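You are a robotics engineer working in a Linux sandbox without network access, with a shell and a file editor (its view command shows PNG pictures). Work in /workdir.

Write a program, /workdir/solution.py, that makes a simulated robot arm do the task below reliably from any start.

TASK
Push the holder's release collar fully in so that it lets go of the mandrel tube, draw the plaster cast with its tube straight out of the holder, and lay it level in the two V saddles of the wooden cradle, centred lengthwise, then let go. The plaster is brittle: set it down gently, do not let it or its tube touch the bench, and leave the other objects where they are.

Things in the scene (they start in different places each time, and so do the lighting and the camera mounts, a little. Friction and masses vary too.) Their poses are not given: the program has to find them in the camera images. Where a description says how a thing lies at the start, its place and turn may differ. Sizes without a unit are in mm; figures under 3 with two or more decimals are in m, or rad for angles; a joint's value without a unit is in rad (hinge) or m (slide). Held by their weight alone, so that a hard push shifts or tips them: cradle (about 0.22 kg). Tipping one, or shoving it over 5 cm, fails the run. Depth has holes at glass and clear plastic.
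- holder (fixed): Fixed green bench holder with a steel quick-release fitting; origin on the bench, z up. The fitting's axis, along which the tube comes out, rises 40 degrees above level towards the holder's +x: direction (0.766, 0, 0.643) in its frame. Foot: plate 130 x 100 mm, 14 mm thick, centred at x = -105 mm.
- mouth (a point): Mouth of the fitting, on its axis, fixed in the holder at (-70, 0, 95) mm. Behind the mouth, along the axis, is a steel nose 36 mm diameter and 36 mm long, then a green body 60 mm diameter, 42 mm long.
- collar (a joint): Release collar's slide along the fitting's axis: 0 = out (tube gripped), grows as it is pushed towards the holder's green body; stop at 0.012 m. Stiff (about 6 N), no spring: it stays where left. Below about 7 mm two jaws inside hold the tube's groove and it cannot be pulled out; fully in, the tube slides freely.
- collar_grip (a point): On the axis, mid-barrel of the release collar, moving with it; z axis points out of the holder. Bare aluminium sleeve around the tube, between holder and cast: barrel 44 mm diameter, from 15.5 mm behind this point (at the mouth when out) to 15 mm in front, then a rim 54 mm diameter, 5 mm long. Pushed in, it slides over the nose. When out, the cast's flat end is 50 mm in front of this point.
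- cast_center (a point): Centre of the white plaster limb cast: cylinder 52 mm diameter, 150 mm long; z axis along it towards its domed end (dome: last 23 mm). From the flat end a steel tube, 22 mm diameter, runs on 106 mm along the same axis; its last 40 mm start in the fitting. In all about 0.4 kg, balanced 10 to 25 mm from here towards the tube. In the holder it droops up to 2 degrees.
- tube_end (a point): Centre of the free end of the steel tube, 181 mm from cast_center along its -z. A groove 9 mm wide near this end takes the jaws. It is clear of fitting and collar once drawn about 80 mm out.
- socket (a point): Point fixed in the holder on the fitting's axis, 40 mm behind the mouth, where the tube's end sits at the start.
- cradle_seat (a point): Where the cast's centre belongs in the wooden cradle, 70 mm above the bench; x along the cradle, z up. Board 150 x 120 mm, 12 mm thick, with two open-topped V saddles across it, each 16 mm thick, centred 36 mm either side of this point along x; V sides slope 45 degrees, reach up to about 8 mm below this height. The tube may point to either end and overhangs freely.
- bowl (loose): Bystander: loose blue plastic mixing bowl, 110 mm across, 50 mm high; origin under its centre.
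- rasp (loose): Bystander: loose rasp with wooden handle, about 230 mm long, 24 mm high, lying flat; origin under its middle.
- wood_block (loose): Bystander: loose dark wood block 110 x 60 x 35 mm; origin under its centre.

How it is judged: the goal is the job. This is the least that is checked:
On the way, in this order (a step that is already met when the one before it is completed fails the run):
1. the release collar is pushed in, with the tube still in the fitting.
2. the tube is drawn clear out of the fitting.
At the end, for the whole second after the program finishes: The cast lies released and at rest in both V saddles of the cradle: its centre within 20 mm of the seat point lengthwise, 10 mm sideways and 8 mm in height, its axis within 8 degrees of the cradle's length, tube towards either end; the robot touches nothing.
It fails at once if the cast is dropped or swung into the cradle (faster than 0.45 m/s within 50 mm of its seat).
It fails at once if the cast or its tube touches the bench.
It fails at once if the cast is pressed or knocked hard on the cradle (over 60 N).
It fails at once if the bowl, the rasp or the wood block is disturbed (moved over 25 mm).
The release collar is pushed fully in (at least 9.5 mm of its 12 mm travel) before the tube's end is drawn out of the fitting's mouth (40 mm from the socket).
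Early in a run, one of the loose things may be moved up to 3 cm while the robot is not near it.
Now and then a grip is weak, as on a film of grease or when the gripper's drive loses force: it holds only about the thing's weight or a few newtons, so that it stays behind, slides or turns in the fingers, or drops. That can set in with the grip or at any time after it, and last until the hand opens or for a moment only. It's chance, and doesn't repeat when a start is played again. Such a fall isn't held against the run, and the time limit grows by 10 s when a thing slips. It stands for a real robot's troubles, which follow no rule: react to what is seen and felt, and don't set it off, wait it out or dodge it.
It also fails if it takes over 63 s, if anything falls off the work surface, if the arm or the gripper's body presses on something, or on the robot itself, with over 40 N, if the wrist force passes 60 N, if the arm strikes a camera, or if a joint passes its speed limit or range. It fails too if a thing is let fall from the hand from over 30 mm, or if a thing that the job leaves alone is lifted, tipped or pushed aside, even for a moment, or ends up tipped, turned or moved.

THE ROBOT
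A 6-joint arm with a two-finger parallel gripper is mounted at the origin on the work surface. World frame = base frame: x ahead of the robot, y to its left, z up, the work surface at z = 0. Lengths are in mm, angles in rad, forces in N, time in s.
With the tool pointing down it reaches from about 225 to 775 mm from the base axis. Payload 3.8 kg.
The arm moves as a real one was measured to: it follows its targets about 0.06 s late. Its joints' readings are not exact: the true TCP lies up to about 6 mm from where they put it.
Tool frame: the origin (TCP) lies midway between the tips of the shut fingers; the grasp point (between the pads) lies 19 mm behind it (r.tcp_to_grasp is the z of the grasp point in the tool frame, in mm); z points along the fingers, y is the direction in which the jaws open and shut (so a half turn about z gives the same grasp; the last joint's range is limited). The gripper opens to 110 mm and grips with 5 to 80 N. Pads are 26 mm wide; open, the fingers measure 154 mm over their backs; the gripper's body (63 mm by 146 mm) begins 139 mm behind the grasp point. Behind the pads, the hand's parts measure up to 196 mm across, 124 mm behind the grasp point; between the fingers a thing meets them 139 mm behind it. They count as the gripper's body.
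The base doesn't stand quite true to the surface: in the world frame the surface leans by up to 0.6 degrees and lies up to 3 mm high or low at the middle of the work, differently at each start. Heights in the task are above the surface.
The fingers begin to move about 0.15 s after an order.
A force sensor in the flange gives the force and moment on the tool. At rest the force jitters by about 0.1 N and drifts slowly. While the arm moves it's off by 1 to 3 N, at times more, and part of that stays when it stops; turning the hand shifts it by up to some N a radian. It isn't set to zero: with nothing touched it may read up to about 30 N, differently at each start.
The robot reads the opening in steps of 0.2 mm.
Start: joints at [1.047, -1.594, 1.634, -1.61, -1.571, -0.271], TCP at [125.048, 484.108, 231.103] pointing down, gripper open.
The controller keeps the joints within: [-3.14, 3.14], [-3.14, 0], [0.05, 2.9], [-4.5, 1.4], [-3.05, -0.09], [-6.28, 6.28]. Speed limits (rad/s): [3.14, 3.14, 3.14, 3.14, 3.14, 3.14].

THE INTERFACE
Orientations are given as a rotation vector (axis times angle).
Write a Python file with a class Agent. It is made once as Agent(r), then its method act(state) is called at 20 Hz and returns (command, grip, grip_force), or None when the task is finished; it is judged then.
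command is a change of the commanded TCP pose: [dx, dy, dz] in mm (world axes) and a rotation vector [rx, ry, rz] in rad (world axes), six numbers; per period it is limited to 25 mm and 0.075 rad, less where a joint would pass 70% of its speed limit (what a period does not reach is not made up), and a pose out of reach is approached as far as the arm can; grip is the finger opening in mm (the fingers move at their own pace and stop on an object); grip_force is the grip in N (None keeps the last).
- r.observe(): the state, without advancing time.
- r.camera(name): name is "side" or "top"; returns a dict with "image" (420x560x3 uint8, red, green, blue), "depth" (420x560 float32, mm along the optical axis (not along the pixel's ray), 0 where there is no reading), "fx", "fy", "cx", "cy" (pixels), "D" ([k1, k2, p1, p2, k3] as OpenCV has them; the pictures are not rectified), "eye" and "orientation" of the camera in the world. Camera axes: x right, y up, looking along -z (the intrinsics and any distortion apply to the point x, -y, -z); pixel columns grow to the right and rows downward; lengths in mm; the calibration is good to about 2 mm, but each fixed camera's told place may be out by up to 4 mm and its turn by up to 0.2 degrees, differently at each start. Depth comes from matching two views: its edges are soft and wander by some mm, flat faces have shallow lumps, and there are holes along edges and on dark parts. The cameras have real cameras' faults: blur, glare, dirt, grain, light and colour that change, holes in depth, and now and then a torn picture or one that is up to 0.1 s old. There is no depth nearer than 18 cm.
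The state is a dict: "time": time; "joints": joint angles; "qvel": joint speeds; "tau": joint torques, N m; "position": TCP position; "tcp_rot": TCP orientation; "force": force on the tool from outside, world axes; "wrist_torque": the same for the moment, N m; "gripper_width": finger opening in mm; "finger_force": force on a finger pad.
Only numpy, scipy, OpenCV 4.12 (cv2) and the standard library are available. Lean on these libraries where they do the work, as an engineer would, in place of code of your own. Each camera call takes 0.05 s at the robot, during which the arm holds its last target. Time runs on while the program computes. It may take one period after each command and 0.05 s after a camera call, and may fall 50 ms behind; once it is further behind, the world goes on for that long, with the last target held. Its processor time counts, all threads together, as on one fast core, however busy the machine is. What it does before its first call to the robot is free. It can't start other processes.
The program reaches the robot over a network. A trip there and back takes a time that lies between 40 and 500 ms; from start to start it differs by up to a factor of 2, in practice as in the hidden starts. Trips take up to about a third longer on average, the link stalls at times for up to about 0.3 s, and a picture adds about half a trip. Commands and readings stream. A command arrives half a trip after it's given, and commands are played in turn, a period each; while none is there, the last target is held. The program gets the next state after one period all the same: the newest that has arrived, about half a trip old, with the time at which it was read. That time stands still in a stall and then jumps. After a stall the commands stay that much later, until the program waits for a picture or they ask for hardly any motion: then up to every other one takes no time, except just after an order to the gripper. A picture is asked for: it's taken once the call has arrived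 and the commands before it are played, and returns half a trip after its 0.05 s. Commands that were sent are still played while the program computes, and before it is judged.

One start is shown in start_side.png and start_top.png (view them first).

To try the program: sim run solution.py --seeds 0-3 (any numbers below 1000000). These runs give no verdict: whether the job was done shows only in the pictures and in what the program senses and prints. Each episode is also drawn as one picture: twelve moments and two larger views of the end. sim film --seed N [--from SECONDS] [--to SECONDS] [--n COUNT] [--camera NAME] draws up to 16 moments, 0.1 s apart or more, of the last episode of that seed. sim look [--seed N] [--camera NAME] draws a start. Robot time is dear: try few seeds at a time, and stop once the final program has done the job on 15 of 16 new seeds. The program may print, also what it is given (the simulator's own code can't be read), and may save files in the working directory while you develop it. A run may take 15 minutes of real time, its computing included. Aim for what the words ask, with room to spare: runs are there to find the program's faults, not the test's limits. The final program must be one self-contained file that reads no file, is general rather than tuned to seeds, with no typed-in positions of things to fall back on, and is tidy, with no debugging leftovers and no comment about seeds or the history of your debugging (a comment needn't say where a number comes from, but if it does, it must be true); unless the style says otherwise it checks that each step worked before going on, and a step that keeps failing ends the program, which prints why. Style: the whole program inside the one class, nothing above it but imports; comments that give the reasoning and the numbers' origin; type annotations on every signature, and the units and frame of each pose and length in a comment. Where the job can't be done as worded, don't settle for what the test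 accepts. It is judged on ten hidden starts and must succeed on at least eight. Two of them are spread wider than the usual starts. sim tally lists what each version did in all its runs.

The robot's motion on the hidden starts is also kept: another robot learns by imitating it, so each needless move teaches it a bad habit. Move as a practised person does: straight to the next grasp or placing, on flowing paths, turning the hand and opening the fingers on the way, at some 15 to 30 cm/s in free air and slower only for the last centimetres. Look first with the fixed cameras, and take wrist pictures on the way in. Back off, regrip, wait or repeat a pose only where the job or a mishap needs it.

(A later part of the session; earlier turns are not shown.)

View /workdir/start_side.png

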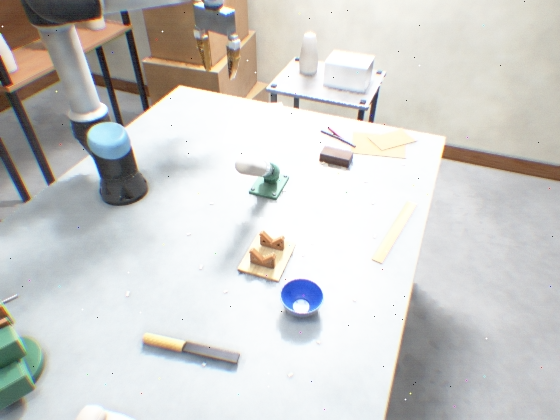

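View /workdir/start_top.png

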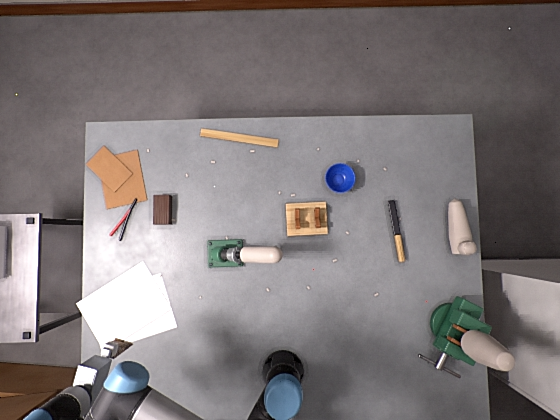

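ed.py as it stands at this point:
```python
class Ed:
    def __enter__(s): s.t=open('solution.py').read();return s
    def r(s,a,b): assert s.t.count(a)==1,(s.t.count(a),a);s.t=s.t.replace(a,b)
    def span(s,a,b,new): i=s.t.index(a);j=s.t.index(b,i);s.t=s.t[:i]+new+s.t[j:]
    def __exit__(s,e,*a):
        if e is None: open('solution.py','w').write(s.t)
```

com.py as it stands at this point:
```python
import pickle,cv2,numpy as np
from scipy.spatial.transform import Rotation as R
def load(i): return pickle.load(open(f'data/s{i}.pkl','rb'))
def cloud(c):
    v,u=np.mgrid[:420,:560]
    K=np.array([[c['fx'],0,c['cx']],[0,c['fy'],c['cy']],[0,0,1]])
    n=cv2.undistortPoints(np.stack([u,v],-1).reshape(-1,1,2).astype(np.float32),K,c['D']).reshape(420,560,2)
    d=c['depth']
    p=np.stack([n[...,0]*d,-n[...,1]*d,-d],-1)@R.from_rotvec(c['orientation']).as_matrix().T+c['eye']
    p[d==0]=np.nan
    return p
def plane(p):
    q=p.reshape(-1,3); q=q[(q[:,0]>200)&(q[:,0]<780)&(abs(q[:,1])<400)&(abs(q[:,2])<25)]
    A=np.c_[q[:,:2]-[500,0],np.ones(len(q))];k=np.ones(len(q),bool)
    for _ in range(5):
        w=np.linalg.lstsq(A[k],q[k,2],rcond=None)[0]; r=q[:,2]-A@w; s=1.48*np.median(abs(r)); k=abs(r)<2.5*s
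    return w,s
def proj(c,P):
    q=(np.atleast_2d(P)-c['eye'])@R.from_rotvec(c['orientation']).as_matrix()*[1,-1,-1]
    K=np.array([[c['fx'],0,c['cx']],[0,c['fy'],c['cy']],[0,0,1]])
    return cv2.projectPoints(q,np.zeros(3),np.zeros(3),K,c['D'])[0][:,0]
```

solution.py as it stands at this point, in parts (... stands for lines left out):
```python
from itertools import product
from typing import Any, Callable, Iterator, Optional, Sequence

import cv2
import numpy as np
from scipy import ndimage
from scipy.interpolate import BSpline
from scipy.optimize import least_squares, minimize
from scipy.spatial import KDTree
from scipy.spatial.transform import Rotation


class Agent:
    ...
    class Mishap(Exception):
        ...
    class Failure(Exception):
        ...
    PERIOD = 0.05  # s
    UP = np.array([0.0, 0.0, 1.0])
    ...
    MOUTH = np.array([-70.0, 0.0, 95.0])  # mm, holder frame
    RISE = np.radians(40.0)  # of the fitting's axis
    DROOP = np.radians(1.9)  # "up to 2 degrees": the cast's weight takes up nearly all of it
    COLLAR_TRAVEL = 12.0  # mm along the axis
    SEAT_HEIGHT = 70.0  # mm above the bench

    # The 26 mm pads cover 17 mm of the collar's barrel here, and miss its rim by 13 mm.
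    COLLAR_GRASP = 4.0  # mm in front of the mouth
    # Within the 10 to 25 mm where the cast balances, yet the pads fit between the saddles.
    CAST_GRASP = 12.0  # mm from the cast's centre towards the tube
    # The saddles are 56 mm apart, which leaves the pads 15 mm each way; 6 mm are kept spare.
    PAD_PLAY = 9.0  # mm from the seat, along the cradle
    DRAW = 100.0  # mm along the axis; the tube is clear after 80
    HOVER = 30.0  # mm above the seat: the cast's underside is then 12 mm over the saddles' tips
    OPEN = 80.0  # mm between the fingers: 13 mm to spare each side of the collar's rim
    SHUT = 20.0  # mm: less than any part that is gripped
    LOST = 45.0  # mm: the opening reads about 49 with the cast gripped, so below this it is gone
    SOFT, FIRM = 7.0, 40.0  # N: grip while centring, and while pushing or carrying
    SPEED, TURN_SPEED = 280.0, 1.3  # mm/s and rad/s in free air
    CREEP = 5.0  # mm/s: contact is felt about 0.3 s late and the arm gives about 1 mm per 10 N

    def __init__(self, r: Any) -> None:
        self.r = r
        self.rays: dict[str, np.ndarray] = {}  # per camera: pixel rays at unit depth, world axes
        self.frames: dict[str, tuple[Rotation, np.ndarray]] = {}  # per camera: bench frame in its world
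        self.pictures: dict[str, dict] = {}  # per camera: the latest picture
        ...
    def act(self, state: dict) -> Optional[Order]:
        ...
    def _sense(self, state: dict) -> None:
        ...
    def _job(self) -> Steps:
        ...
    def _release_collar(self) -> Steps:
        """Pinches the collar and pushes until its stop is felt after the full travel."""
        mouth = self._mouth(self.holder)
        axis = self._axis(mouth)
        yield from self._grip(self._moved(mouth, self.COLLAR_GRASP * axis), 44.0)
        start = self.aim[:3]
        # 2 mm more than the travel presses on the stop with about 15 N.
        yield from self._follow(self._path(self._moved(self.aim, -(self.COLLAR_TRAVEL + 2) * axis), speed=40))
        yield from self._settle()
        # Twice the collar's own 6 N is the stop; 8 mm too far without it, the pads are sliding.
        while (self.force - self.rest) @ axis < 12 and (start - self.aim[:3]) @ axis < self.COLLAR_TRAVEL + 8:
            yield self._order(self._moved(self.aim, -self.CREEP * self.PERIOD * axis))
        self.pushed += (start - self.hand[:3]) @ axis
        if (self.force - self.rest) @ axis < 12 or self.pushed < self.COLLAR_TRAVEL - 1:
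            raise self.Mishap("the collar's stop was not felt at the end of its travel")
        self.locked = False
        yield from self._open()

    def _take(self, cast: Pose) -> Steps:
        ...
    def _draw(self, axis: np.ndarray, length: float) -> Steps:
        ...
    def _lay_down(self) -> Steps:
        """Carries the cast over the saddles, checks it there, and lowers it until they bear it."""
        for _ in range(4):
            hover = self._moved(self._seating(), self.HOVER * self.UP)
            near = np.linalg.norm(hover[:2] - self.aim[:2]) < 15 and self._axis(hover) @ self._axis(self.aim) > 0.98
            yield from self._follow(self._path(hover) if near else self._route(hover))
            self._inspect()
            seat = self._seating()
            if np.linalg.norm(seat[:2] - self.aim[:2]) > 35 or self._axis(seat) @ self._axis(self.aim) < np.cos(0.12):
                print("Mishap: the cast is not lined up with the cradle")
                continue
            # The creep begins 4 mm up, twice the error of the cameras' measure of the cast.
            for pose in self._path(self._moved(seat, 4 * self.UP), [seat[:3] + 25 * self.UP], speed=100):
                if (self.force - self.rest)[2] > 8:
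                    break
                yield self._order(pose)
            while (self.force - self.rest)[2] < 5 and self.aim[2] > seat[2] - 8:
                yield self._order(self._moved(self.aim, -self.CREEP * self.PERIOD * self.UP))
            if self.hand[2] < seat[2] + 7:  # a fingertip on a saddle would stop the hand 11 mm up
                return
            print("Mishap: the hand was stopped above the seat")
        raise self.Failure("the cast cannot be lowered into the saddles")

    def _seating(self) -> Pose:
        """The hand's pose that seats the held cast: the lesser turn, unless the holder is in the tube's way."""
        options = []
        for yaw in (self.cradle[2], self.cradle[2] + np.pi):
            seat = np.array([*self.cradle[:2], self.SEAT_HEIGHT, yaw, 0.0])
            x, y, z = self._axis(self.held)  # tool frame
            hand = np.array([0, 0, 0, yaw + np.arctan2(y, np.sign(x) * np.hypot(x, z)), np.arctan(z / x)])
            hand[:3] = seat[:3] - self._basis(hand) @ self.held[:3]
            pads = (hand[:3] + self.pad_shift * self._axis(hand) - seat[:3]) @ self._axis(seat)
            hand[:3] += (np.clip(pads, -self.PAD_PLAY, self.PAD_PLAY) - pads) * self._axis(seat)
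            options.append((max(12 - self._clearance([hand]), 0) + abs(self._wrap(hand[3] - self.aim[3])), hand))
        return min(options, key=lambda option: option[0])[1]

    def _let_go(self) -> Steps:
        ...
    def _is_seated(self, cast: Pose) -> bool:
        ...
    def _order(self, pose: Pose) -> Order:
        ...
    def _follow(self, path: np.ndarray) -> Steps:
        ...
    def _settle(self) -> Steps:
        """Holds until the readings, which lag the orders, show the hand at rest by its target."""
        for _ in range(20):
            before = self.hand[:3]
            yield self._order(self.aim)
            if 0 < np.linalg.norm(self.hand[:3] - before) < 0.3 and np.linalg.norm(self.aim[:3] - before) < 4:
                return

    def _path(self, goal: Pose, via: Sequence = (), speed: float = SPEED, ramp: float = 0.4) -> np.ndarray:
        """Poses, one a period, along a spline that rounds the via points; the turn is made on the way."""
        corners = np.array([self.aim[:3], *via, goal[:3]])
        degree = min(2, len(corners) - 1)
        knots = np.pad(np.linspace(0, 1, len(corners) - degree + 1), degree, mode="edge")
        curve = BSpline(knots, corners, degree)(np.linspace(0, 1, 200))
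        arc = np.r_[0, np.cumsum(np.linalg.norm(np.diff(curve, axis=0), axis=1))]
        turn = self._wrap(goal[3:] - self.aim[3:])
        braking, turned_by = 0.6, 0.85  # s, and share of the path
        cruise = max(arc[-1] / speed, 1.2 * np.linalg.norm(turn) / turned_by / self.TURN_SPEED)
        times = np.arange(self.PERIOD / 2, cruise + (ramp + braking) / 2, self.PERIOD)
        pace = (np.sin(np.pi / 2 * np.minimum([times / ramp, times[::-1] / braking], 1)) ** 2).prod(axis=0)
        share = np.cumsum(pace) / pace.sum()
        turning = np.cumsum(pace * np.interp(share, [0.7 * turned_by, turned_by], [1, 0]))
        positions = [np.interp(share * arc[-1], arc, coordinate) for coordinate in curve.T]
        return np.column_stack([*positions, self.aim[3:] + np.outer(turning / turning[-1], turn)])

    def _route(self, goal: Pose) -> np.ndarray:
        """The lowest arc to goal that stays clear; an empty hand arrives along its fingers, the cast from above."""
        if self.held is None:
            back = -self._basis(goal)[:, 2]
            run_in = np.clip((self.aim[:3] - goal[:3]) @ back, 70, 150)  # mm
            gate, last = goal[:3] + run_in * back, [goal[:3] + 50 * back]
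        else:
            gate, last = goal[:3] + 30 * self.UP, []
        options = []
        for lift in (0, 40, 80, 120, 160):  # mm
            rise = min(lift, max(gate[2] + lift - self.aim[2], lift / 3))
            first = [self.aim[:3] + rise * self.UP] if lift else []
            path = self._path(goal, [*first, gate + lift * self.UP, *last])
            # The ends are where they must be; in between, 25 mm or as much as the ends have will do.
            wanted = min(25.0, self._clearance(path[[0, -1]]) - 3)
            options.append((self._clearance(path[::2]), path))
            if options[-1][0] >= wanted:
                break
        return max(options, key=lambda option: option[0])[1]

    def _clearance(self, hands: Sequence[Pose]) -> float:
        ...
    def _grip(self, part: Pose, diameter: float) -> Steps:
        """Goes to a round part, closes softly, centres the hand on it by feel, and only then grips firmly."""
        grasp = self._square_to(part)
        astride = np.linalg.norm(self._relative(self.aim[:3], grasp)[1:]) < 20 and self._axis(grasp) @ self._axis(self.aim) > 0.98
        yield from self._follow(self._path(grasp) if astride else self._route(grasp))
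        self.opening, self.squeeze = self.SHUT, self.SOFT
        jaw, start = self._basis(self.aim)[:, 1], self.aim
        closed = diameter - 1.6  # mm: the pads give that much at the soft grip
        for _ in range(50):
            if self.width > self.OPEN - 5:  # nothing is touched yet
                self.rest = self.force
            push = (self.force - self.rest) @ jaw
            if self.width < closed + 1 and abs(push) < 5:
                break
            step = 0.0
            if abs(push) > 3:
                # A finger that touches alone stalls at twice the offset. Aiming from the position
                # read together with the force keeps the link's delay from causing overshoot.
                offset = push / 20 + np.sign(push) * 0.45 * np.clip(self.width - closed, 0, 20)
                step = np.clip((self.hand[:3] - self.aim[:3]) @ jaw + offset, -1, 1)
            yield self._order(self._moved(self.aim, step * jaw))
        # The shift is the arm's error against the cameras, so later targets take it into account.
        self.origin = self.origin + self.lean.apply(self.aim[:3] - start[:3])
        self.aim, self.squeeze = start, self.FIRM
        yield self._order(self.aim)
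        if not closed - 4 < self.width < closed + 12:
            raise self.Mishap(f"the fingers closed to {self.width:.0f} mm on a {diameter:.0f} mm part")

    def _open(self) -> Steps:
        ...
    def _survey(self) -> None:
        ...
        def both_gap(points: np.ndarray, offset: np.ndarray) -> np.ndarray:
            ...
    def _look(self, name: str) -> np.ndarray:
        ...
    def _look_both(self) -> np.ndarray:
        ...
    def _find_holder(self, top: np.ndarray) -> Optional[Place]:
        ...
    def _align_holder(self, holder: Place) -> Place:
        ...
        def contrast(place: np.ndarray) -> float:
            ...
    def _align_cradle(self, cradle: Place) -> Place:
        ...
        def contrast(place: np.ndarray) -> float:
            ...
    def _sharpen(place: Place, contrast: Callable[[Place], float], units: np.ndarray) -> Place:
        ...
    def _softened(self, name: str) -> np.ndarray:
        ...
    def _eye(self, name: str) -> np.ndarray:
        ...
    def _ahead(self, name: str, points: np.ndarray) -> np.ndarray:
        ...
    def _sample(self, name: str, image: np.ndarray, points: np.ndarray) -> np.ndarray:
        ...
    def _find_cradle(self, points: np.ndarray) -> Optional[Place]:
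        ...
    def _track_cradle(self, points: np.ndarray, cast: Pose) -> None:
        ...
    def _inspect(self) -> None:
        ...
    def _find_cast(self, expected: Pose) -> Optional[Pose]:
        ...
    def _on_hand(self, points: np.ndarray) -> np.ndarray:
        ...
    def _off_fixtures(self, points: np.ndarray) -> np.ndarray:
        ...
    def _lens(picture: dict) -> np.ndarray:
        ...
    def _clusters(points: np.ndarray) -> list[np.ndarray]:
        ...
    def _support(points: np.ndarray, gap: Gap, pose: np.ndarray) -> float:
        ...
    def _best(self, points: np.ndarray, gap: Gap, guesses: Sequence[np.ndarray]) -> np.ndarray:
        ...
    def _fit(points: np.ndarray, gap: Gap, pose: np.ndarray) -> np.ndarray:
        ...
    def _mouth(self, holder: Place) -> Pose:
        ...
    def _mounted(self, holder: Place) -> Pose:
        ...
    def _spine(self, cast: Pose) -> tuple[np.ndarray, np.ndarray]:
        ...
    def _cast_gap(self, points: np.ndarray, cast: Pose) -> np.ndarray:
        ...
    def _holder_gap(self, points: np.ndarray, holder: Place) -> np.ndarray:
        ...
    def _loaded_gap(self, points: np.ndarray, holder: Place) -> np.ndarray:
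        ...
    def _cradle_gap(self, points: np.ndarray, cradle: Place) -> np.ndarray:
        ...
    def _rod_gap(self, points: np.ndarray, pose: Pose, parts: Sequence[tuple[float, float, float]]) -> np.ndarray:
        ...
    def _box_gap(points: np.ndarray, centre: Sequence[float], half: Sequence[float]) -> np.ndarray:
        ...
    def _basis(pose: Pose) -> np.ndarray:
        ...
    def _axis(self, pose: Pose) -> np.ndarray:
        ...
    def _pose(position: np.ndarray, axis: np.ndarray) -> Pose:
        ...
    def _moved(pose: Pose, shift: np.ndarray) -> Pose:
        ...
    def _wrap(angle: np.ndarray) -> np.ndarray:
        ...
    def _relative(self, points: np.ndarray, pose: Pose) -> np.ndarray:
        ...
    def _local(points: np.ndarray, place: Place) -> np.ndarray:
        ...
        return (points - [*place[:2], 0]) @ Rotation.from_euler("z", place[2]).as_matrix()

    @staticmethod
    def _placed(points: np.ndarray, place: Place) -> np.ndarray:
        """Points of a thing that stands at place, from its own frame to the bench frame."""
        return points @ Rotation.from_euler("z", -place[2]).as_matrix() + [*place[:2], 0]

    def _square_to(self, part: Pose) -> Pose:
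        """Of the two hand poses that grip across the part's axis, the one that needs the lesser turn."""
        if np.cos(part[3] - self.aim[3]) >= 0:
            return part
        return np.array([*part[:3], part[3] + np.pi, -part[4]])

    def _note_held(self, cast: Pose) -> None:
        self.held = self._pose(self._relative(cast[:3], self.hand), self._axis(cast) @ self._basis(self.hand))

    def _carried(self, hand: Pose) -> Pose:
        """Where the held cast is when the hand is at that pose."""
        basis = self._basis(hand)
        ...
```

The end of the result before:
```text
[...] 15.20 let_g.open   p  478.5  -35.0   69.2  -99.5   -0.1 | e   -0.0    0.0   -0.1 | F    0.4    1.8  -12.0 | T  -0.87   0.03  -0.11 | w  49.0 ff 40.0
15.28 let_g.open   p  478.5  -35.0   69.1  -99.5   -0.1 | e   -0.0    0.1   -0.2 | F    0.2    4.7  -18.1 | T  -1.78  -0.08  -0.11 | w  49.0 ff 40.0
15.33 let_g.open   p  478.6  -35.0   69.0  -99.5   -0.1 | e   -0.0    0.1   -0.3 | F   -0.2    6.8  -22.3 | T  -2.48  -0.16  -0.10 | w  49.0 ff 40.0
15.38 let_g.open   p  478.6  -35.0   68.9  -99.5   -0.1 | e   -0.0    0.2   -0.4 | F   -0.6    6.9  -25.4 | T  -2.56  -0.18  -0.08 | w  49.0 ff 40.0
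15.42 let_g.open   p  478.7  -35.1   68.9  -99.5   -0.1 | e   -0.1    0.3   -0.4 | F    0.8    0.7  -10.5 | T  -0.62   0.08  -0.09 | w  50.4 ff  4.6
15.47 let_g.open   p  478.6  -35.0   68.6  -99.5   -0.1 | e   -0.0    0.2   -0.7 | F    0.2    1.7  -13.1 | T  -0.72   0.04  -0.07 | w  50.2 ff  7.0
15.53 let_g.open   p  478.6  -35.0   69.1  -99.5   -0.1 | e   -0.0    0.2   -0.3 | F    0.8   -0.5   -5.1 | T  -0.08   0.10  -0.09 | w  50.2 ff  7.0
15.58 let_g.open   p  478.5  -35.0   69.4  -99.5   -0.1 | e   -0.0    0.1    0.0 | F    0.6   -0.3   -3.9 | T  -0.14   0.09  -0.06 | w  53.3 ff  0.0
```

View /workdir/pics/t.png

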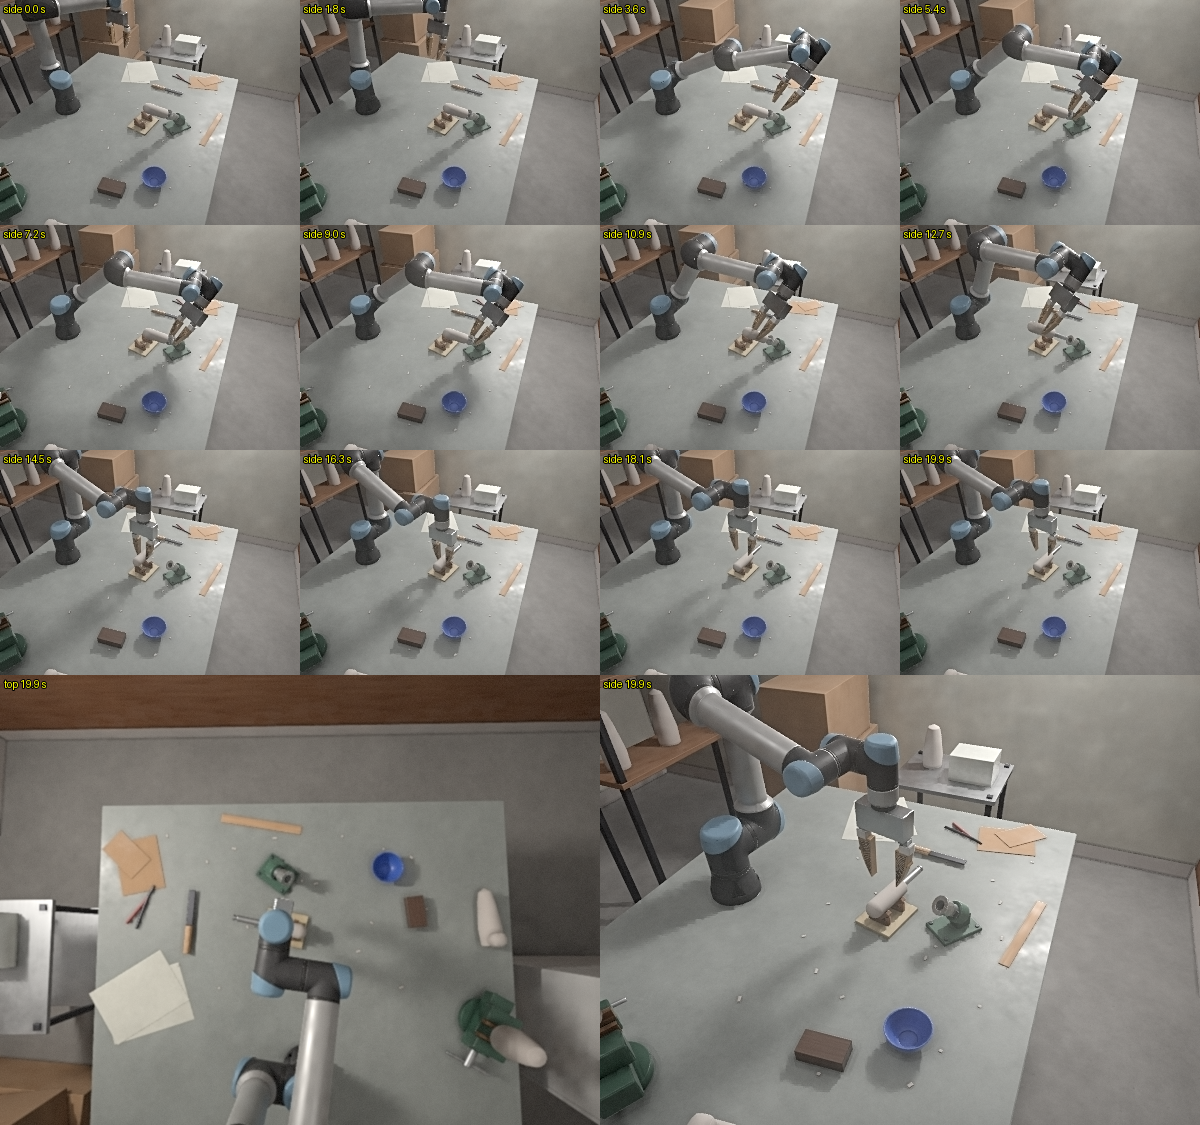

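```bash
cd /workdir; python3 - <<'E'
from ed import Ed
with Ed() as e:
    e.r('''        return np.column_stack([*positions, self.aim[3:] + np.outer(turning / turning[-1], turn)])
''','''        poses = np.vstack([self.aim, np.column_stack([*positions, self.aim[3:] + np.outer(turning / turning[-1], turn)])])
        # Near full stretch the elbow is held to 1.5 rad/s, since the controller cuts orders short at 2.2.
        clock = np.r_[0, np.cumsum(np.maximum(np.abs(np.diff([self._elbow(pose) for pose in poses])) / (1.5 * self.PERIOD), 1))]
        return make_interp_spline(clock, poses, k=1)(np.linspace(0, clock[-1], int(np.ceil(clock[-1])) + 1)[1:])

    def _elbow(self, hand: Pose) -> float:
        """The elbow's bend, 0 at full stretch. The link lengths are a UR5e's, which match this arm's readings."""
        pointing = self._basis(hand)[:, 2]
        wrist = hand[:3] - 322 * pointing - 162.5 * self.UP  # from the shoulder
        swing = np.arctan2(wrist[1], wrist[0]) - np.arcsin(min(133.3 / np.hypot(*wrist[:2]), 1))
        plane = np.array([[np.cos(swing), np.sin(swing), 0], self.UP])  # the arm's: outward and up
        out, up = plane @ pointing
        stretch = np.linalg.norm(plane @ wrist + 99.7 * np.array([up, -out]) / np.hypot(out, up))
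        return np.arccos(np.clip((stretch ** 2 - 425 ** 2 - 392.2 ** 2) / (2 * 425 * 392.2), -1, 1))
''')
    e.r("import BSpline","import BSpline, make_interp_spline")
    e.r('''            run_in = np.clip((self.aim[:3] - goal[:3]) @ back, 70, 150)  # mm
            gate, last = goal[:3] + run_in * back, [goal[:3] + 50 * back]
''','''            gate, last = goal[:3] + 100 * back, [goal[:3] + 40 * back]
''')
    e.r('''            options.append((self._clearance(path[::2]), path))
''','''            reachable = min(map(self._elbow, path[::2])) > 0.15
            options.append((self._clearance(path[::2]) - (0 if reachable else 100), path))
''')
    e.span('    def _square_to(','    def _note_held','''    def _hand_on(self, part: Pose) -> Pose:
        """The hand across the part's axis, by the lesser turn; square to it unless that lean is out of reach."""
        yaw, rise = part[3:] if np.cos(part[3] - self.aim[3]) >= 0 else (part[3] + np.pi, -part[4])
        for share in np.linspace(1, 0.4, 7):
            hand = np.array([*part[:3], yaw, share * rise])
            if self._elbow(self._moved(hand, -85 * self._basis(hand)[:, 2])) > 0.35:  # where the way in begins
                break
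        return hand

''')
    e.r("self._square_to(part)","self._hand_on(part)")
    e.r('''np.linalg.norm(self._relative(self.aim[:3], grasp)[1:]) < 20 and self._axis(grasp) @ self._axis(self.aim) > 0.98''',
        '''np.linalg.norm(self._relative(self.aim[:3], part)[1:]) < 15 and np.cos(grasp[3] - self.aim[3]) > 0.98''')
    e.r('''            push = (self.force - self.rest) @ jaw
''','''            elif np.linalg.norm(np.cross(self.aim[:3] - self.hand[:3], jaw)) > 4:
                self.aim = self.hand
                raise self.Mishap("the hand stopped short of the grasp")
            push = (self.force - self.rest) @ jaw
''')
    e.r('''            while (self.force - self.rest)[2] < 5 and self.aim[2] > seat[2] - 8:
                yield self._order(self._moved(self.aim, -self.CREEP * self.PERIOD * self.UP))
''','''            yield from self._creep(-self.UP, 4.5, 12.0)  # until the saddles take the cast's 4 N
''')
    e.span('        # Twice the collar','        self.pushed +=','''        # Twice the collar's own 6 N is the stop; 6 mm further without it, the pads are sliding.
        yield from self._creep(-axis, 12.0, 6.0)
''')
    e.r('''    def _path(''','''    def _creep(self, way: np.ndarray, until: float, length: float) -> Steps:
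        """Feels its way along a unit vector, for at most length mm, until it is resisted with until N."""
        start = self.aim[:3]
        for _ in range(120):
            resistance = (self.rest - self.force) @ way
            if resistance > until or (self.aim[:3] - start) @ way > length:
                return
            # Half pace once something is touched; none while a stalled link hides what the last orders did.
            pace = (0.5 if resistance > 1.2 else 1.0) * ((self.aim[:3] - self.hand[:3]) @ way < 1.3 + resistance / 7)
            yield self._order(self._moved(self.aim, pace * self.CREEP * self.PERIOD * way))

    def _path(''')
    e.r("CREEP = 5.0","CREEP = 4.0")
    e.r("4 mm up, twice the error","3.5 mm up, about twice the error");e.r("seat, 4 * self.UP","seat, 3.5 * self.UP")
    e.r("CAST_GRASP = 12.0","CAST_GRASP = 11.0");e.r("6 mm are kept","5 mm are kept");e.r("PAD_PLAY = 9.0","PAD_PLAY = 10.0")
    e.r("(hand[:3] + self.pad_shift * self._axis(hand) - seat[:3])","(hand[:3] + self._basis(hand) @ [self.pad_shift, 0, 19] - seat[:3])")
E
cat > an3.py <<'E'
from com import *
import solution
class Rb: tcp_to_grasp=-18.9
a=solution.Agent(Rb())
for n,c,st in pickle.load(open('data/r_1196.pkl','rb'))[::2]:
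    a._sense(st);print(st['joints'][2],a._elbow(a.hand))
# planning sweep, no robot time
rng=np.random.default_rng(0);bad=0
for k in range(300):
    a.holder=np.array([rng.uniform(400,690),rng.uniform(-150,150),np.radians(rng.uniform(-150,-30))])
    a.cradle=np.array([rng.uniform(380,760),rng.uniform(-200,200),np.radians(rng.uniform(50,130))])
    b=a._placed(np.array([[x,y,10] for x in range(-75,76,15) for y in range(-60,61,15)]),a.cradle)
    if a._holder_gap(b,a.holder).min()<15: continue
    a.held=None;a.aim=np.array([125,484,250,-1.82,0]);m=a._mouth(a.holder);g=a._hand_on(a._moved(m,4*a._axis(m)));p=a._route(g)
    r=[np.degrees(g[4]),min(map(a._elbow,p)),a._clearance(p),len(p)/20,p[:,2].max()]
    a.aim=g;c=a._mounted(a.holder);a.hand=a._hand_on(a._moved(c,-11*a._axis(c)));a._note_held(c);a.aim=a._moved(a.hand,100*a._axis(m));a.pad_shift=0
    s=a._seating();p=a._route(a._moved(s,30*a.UP))
    hg=min((a._holder_gap(P,a.holder)-R_).min() for P,R_ in(a._spine(a._carried(h)) for h in p))
    r+=[np.degrees(a.hand[4]),np.degrees(a._wrap(s[3]-a.aim[3])),a._clearance([s]),a._clearance(p),hg,min(map(a._elbow,p)),len(p)/20,p[:,2].max(),np.linalg.norm(np.diff(p[:,3:],axis=0),axis=1).max()]
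    if r[0]<30 or r[1]<.25 or r[2]<3 or min(r[7:9])<10 or r[-1]>.073 or k<8: print(np.round(a.holder*[1,1,57.3]),np.round(a.cradle*[1,1,57.3]),np.round(r,2).tolist())
E
python3 an3.py
```

```text
1.633812 1.632870868942042
1.15146 1.1486293580299507
1.93734 1.9363165747233837
1.869996 1.8678105459961871
[ 585.  -69. -145.] [386. 125. 123.] [32.0, 0.62, 15.35, 3.45, 249.99, 38.1, 88.1, 177.29, 18.57, 18.57, 1.21, 2.3, 242.18, 0.07]
[576.  69. -85.] [735. 126.  50.] [40.0, 1.42, 15.34, 2.7, 249.98, 38.1, -45.02, 74.89, 18.59, 18.59, 0.95, 1.65, 251.92, 0.06]
[ 649. -140.  -62.] [447. 145.  93.] [40.0, 1.63, 15.34, 3.3, 249.99, 38.1, -24.24, 116.23, 17.09, 17.09, 1.48, 2.5, 268.33, 0.03]
[578. -35. -30.] [753.  74. 102.] [40.0, 1.63, 15.34, 2.85, 249.98, 38.1, -47.63, 170.21, 18.58, 18.58, 1.05, 1.65, 242.23, 0.07]
[ 572.  -49. -103.] [ 718. -109.  100.] [40.0, 1.31, 15.34, 3.05, 249.98, 38.1, 22.86, 48.97, 18.59, 18.59, 1.16, 1.5, 252.02, 0.06]
[ 633.  127. -118.] [585. -23. 124.] [28.0, 0.53, 15.35, 3.05, 249.99, 38.1, 62.55, 128.93, 16.15, 16.15, 1.06, 1.9, 238.93, 0.06]
[ 658.  -82. -135.] [490.  34.  94.] [24.0, 0.57, 15.34, 3.55, 249.99, 34.29, 49.38, 139.8, 17.12, 17.12, 1.03, 1.7, 242.24, 0.06]
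[ 552. -123.  -32.] [ 597. -197.  112.] [40.0, 1.63, 15.34, 3.05, 249.98, 38.1, -36.02, 23.14, 3.83, 3.83, 1.52, 1.5, 251.36, 0.07]
[ 590.  124. -142.] [697. -47.  76.] [24.0, 0.6, 15.35, 3.05, 249.99, 34.29, 38.21, 52.86, 18.6, 18.6, 1.13, 1.6, 251.98, 0.06]
[ 595.   78. -137.] [617. -34.  99.] [28.0, 0.58, 15.35, 3.1, 249.99, 38.1, 55.96, 17.66, -1.31, -1.31, 1.14, 1.8, 238.93, 0.06]
[ 647.  117. -141.] [384. -83.  82.] [16.0, 0.58, 15.34, 3.15, 249.99, 26.67, 43.0, 249.38, 18.55, 18.55, 1.05, 1.65, 238.93, 0.06]
[ 676. -141. -142.] [391.  66.  68.] [16.0, 0.62, 15.34, 3.8, 249.99, 26.67, 29.69, 296.66, 18.6, 18.6, 0.99, 1.9, 242.22, 0.04]
[ 436.   35. -117.] [ 526. -130.  111.] [40.0, 1.35, 15.34, 2.6, 249.98, 38.1, 48.43, 24.17, 7.33, 7.33, 1.76, 1.65, 238.93, 0.07]
[ 688.  126. -115.] [ 689. -164.  123.] [20.0, 0.5, 15.35, 3.2, 249.99, 26.67, 58.22, 187.91, 18.53, 18.53, 0.97, 1.8, 238.93, 0.07]
[ 642.   79. -121.] [389.  63.  83.] [28.0, 0.56, 15.35, 3.15, 249.99, 38.1, 23.72, 202.8, 15.16, 15.16, 1.06, 1.45, 238.92, 0.06]
[506. 103. -89.] [412. -20.  73.] [40.0, 1.41, 15.34, 2.45, 249.98, 38.1, -17.29, 22.3, 4.42, 4.42, 1.58, 1.55, 291.03, 0.05]
[615.   9. -52.] [ 595. -151.  101.] [40.0, 1.63, 15.34, 2.85, 249.98, 38.1, -27.01, 18.12, -2.43, -2.43, 1.48, 1.4, 268.12, 0.07]
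[ 423.  -35. -130.] [ 524. -195.  116.] [40.0, 1.36, 15.34, 2.85, 249.98, 38.1, 66.44, 20.75, 2.48, 2.48, 1.77, 1.95, 238.94, 0.07]
[ 631.  -18. -145.] [ 451. -164.   77.] [24.0, 0.53, 15.35, 3.45, 249.99, 34.29, 41.78, 145.12, 18.52, 18.52, 1.07, 1.6, 238.92, 0.07]
[ 632.  -77. -143.] [ 609. -141.   54.] [24.0, 0.61, 15.34, 3.55, 249.99, 34.29, -163.13, 20.11, 10.53, 10.53, 0.98, 3.7, 238.96, 0.06]
[ 663.   61. -125.] [747. -63. 116.] [24.0, 0.5, 15.35, 3.3, 249.99, 30.48, 61.13, 11.81, -13.73, -13.73, 1.03, 1.85, 238.93, 0.07]
[ 579.  131. -143.] [ 587. -111.  106.] [24.0, 0.65, 15.34, 2.95, 249.99, 38.1, 68.79, 98.56, 15.87, 15.87, 1.11, 2.0, 238.94, 0.06]
[ 628.  -62. -143.] [470.  18. 120.] [24.0, 0.62, 15.34, 3.5, 249.99, 34.29, 83.45, 121.0, 18.55, 18.55, 1.1, 2.25, 242.11, 0.06]
[ 591.   32. -146.] [569. -68.  78.] [28.0, 0.57, 15.35, 3.25, 249.99, 38.1, 43.98, 17.19, -4.7, -4.7, 1.14, 1.6, 238.92, 0.07]
[ 678. -101. -139.] [496.  57.  72.] [20.0, 0.49, 15.35, 3.75, 249.99, 26.67, 30.96, 181.35, 16.66, 16.66, 1.01, 1.6, 242.22, 0.06]
[ 685.  139. -150.] [410.  72.  67.] [16.0, 0.0, 15.34, 3.65, 256.31, 15.24, 37.08, 217.12, 18.54, 18.54, 1.09, 1.55, 238.92, 0.07]
[ 618.    4. -147.] [ 465. -117.  121.] [24.0, 0.56, 15.35, 3.4, 249.99, 34.29, 88.8, 194.29, 18.51, 18.51, 1.1, 2.35, 238.94, 0.06]
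[ 649.   64. -132.] [ 422. -131.   83.] [20.0, 0.61, 15.34, 3.2, 249.99, 30.48, 34.96, 209.85, 18.55, 18.55, 1.07, 1.55, 238.92, 0.06]
[ 495.   28. -126.] [ 555. -102.  108.] [40.0, 1.05, 15.34, 2.8, 249.98, 38.1, 53.26, 11.47, -14.34, -14.34, 1.57, 1.75, 238.93, 0.07]
[ 612.   18. -147.] [ 513. -197.   75.] [24.0, 0.6, 15.35, 3.35, 249.99, 34.29, 41.76, 88.58, 18.5, 18.5, 1.12, 1.55, 238.92, 0.07]
```

```bash
cd /workdir; python3 - <<'E'
from ed import Ed
with Ed() as e:
    e.r('''            options.append((max(12 - self._clearance([hand]), 0) + abs''','''            room = self._clearance([self._moved(hand, height * self.UP) for height in range(0, 101, 20)])  # all the way down
            options.append((max(18 - room, 0) + abs''')
E
sed -i 's/r\[0\]<30 or //; s/ or k<8//' an3.py; python3 an3.py
cat > inj.py <<'E'

Log=Agent
class Agent(Log):
    on=0;n=0
    def fault(s,o,tag):
        if tag.startswith(TAG) and o[2]>30: s.n+=1
        if s.on==0 and s.n==AFTER: s.on=1;s.k=0;print('%.1f weak on'%s.t)
        if s.on==1:
            s.k+=1
            if o[1]>70 or s.k>LEN or (s.k>14 and s.ff<.05): s.on=2;print('%.1f weak off'%s.t)
            else: return o[0],W,o[2]
        return o
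    def act(s,st): s.ff=st['finger_force'];return super().act(st)
E
cat > inj.sh <<'E'
(cat solution.py tail.py; echo "TAG,AFTER,LEN,W='$2',$3,$4,$5"; cat inj.py) > dev_$1.py; sim run dev_$1.py --seeds $1 | grep -v -e printed -e '1 run'
E
sh inj.sh 11 relea.follo 1 999 43.4; sh inj.sh 12 take.draw 1 999 51.4; sh inj.sh 13 lay_d 3 999 51.4
```

```text
1.633812 1.632870868942042
1.15146 1.1486293580299507
1.93734 1.9363165747233837
1.869996 1.8678105459961871
[ 685.  139. -150.] [410.  72.  67.] [16.0, 0.0, 15.34, 3.65, 256.31, 15.24, 37.08, 217.12, 18.54, 18.54, 1.09, 1.55, 238.92, 0.07]
seed 11: ran (12.58 s, 0.27 s of it while the program computed)
  peaks (forces smoothed over 0.04 s; joint_speed as a share of its limit): {'wrist_N': 43.51, 'joint_speed': 0.45}
    4.9 weak on
    Mishap: the collar's stop was not felt at the end of its travel
    8.9 weak off
    Stopped: the hand ran into something
    data/r_1196 origin [ 1.9 -1.5  0.5] {'relea.grip': 16, 'relea.follo': 33, '': 38}
seed 11 drawn, picture: /workdir/pics/film_22_11.png
seed 12: ran (21.01 s, 0.75 s of it while the program computed)
  peaks (forces smoothed over 0.04 s; joint_speed as a share of its limit): {'wrist_N': 16.21, 'joint_speed': 0.38}
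    6.8 weak on
    8.5 weak off
    Mishap: the cast slipped out of the fingers
    9.7 found [-30.3, -144.4, -106.3] yaw 31.2 rise 41.9 exp z 245.6 dcradle [-12.7, 7.6, 1.1]
    13.6 insp held [10.2, -1.6, -3.8, -0.0, 4.4] pad -4.6 dcradle [-0.2, -0.1, 0.4]
    15.7 insp held [10.3, -0.0, -1.7, -0.0, 3.7] pad -3.2 dcradle [-0.6, -1.1, 0.1]
    19.0 found [-1.5, -1.4, 1.1] yaw -0.5 rise -0.1 exp z 70.9 dcradle [0.1, -0.1, 0.6]
    The cast lies in the cradle.
    data/r_8717 origin [ 4.   2.  -1.4] {'relea.grip': 16, 'relea.settl': 11, 'relea.open': 15, 'take.grip': 13, 'take.draw': 17}
seed 12 drawn, picture: /workdir/pics/film_23_12.png
seed 13: ran (25.62 s, 0.7 s of it while the program computed)
  peaks (forces smoothed over 0.04 s; joint_speed as a share of its limit): {'wrist_N': 26.08, 'joint_speed': 0.31}
    9.1 insp held [7.9, -1.4, -0.1, -0.0, 0.6] pad -1.6 dcradle [-9.3, -26.3, 2.3]
    10.1 weak on
    10.8 weak off
    Mishap: the cast slipped out of the fingers
    12.6 found [5.7, -86.9, 45.4] yaw 7.6 rise 0.4 exp z 135.1 dcradle [0.4, 0.3, 0.2]
    16.1 insp held [11.5, -1.7, 7.6, 0.0, -0.8] pad -0.5 dcradle [0.9, 4.3, 2.1]
    17.9 insp held [12.3, -1.7, 8.2, 0.0, -0.4] pad -1.2 dcradle [-0.1, 1.0, -0.0]
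    23.1 found [-4.6, 2.3, 2.1] yaw -0.3 rise 1.0 exp z 67.9 dcradle [0.7, -0.4, -3.3]
    The cast lies in the cradle.
    data/r_135 origin [ 5.8 -0.2  5.3] {'relea.grip': 15, 'relea.settl': 13, 'relea.open': 19, 'take.grip': 14, 'lay_d.follo': 10, 'let_g.open': 10, 'take.follo': 32}
seed 13 drawn, picture: /workdir/pics/film_24_13.png
```

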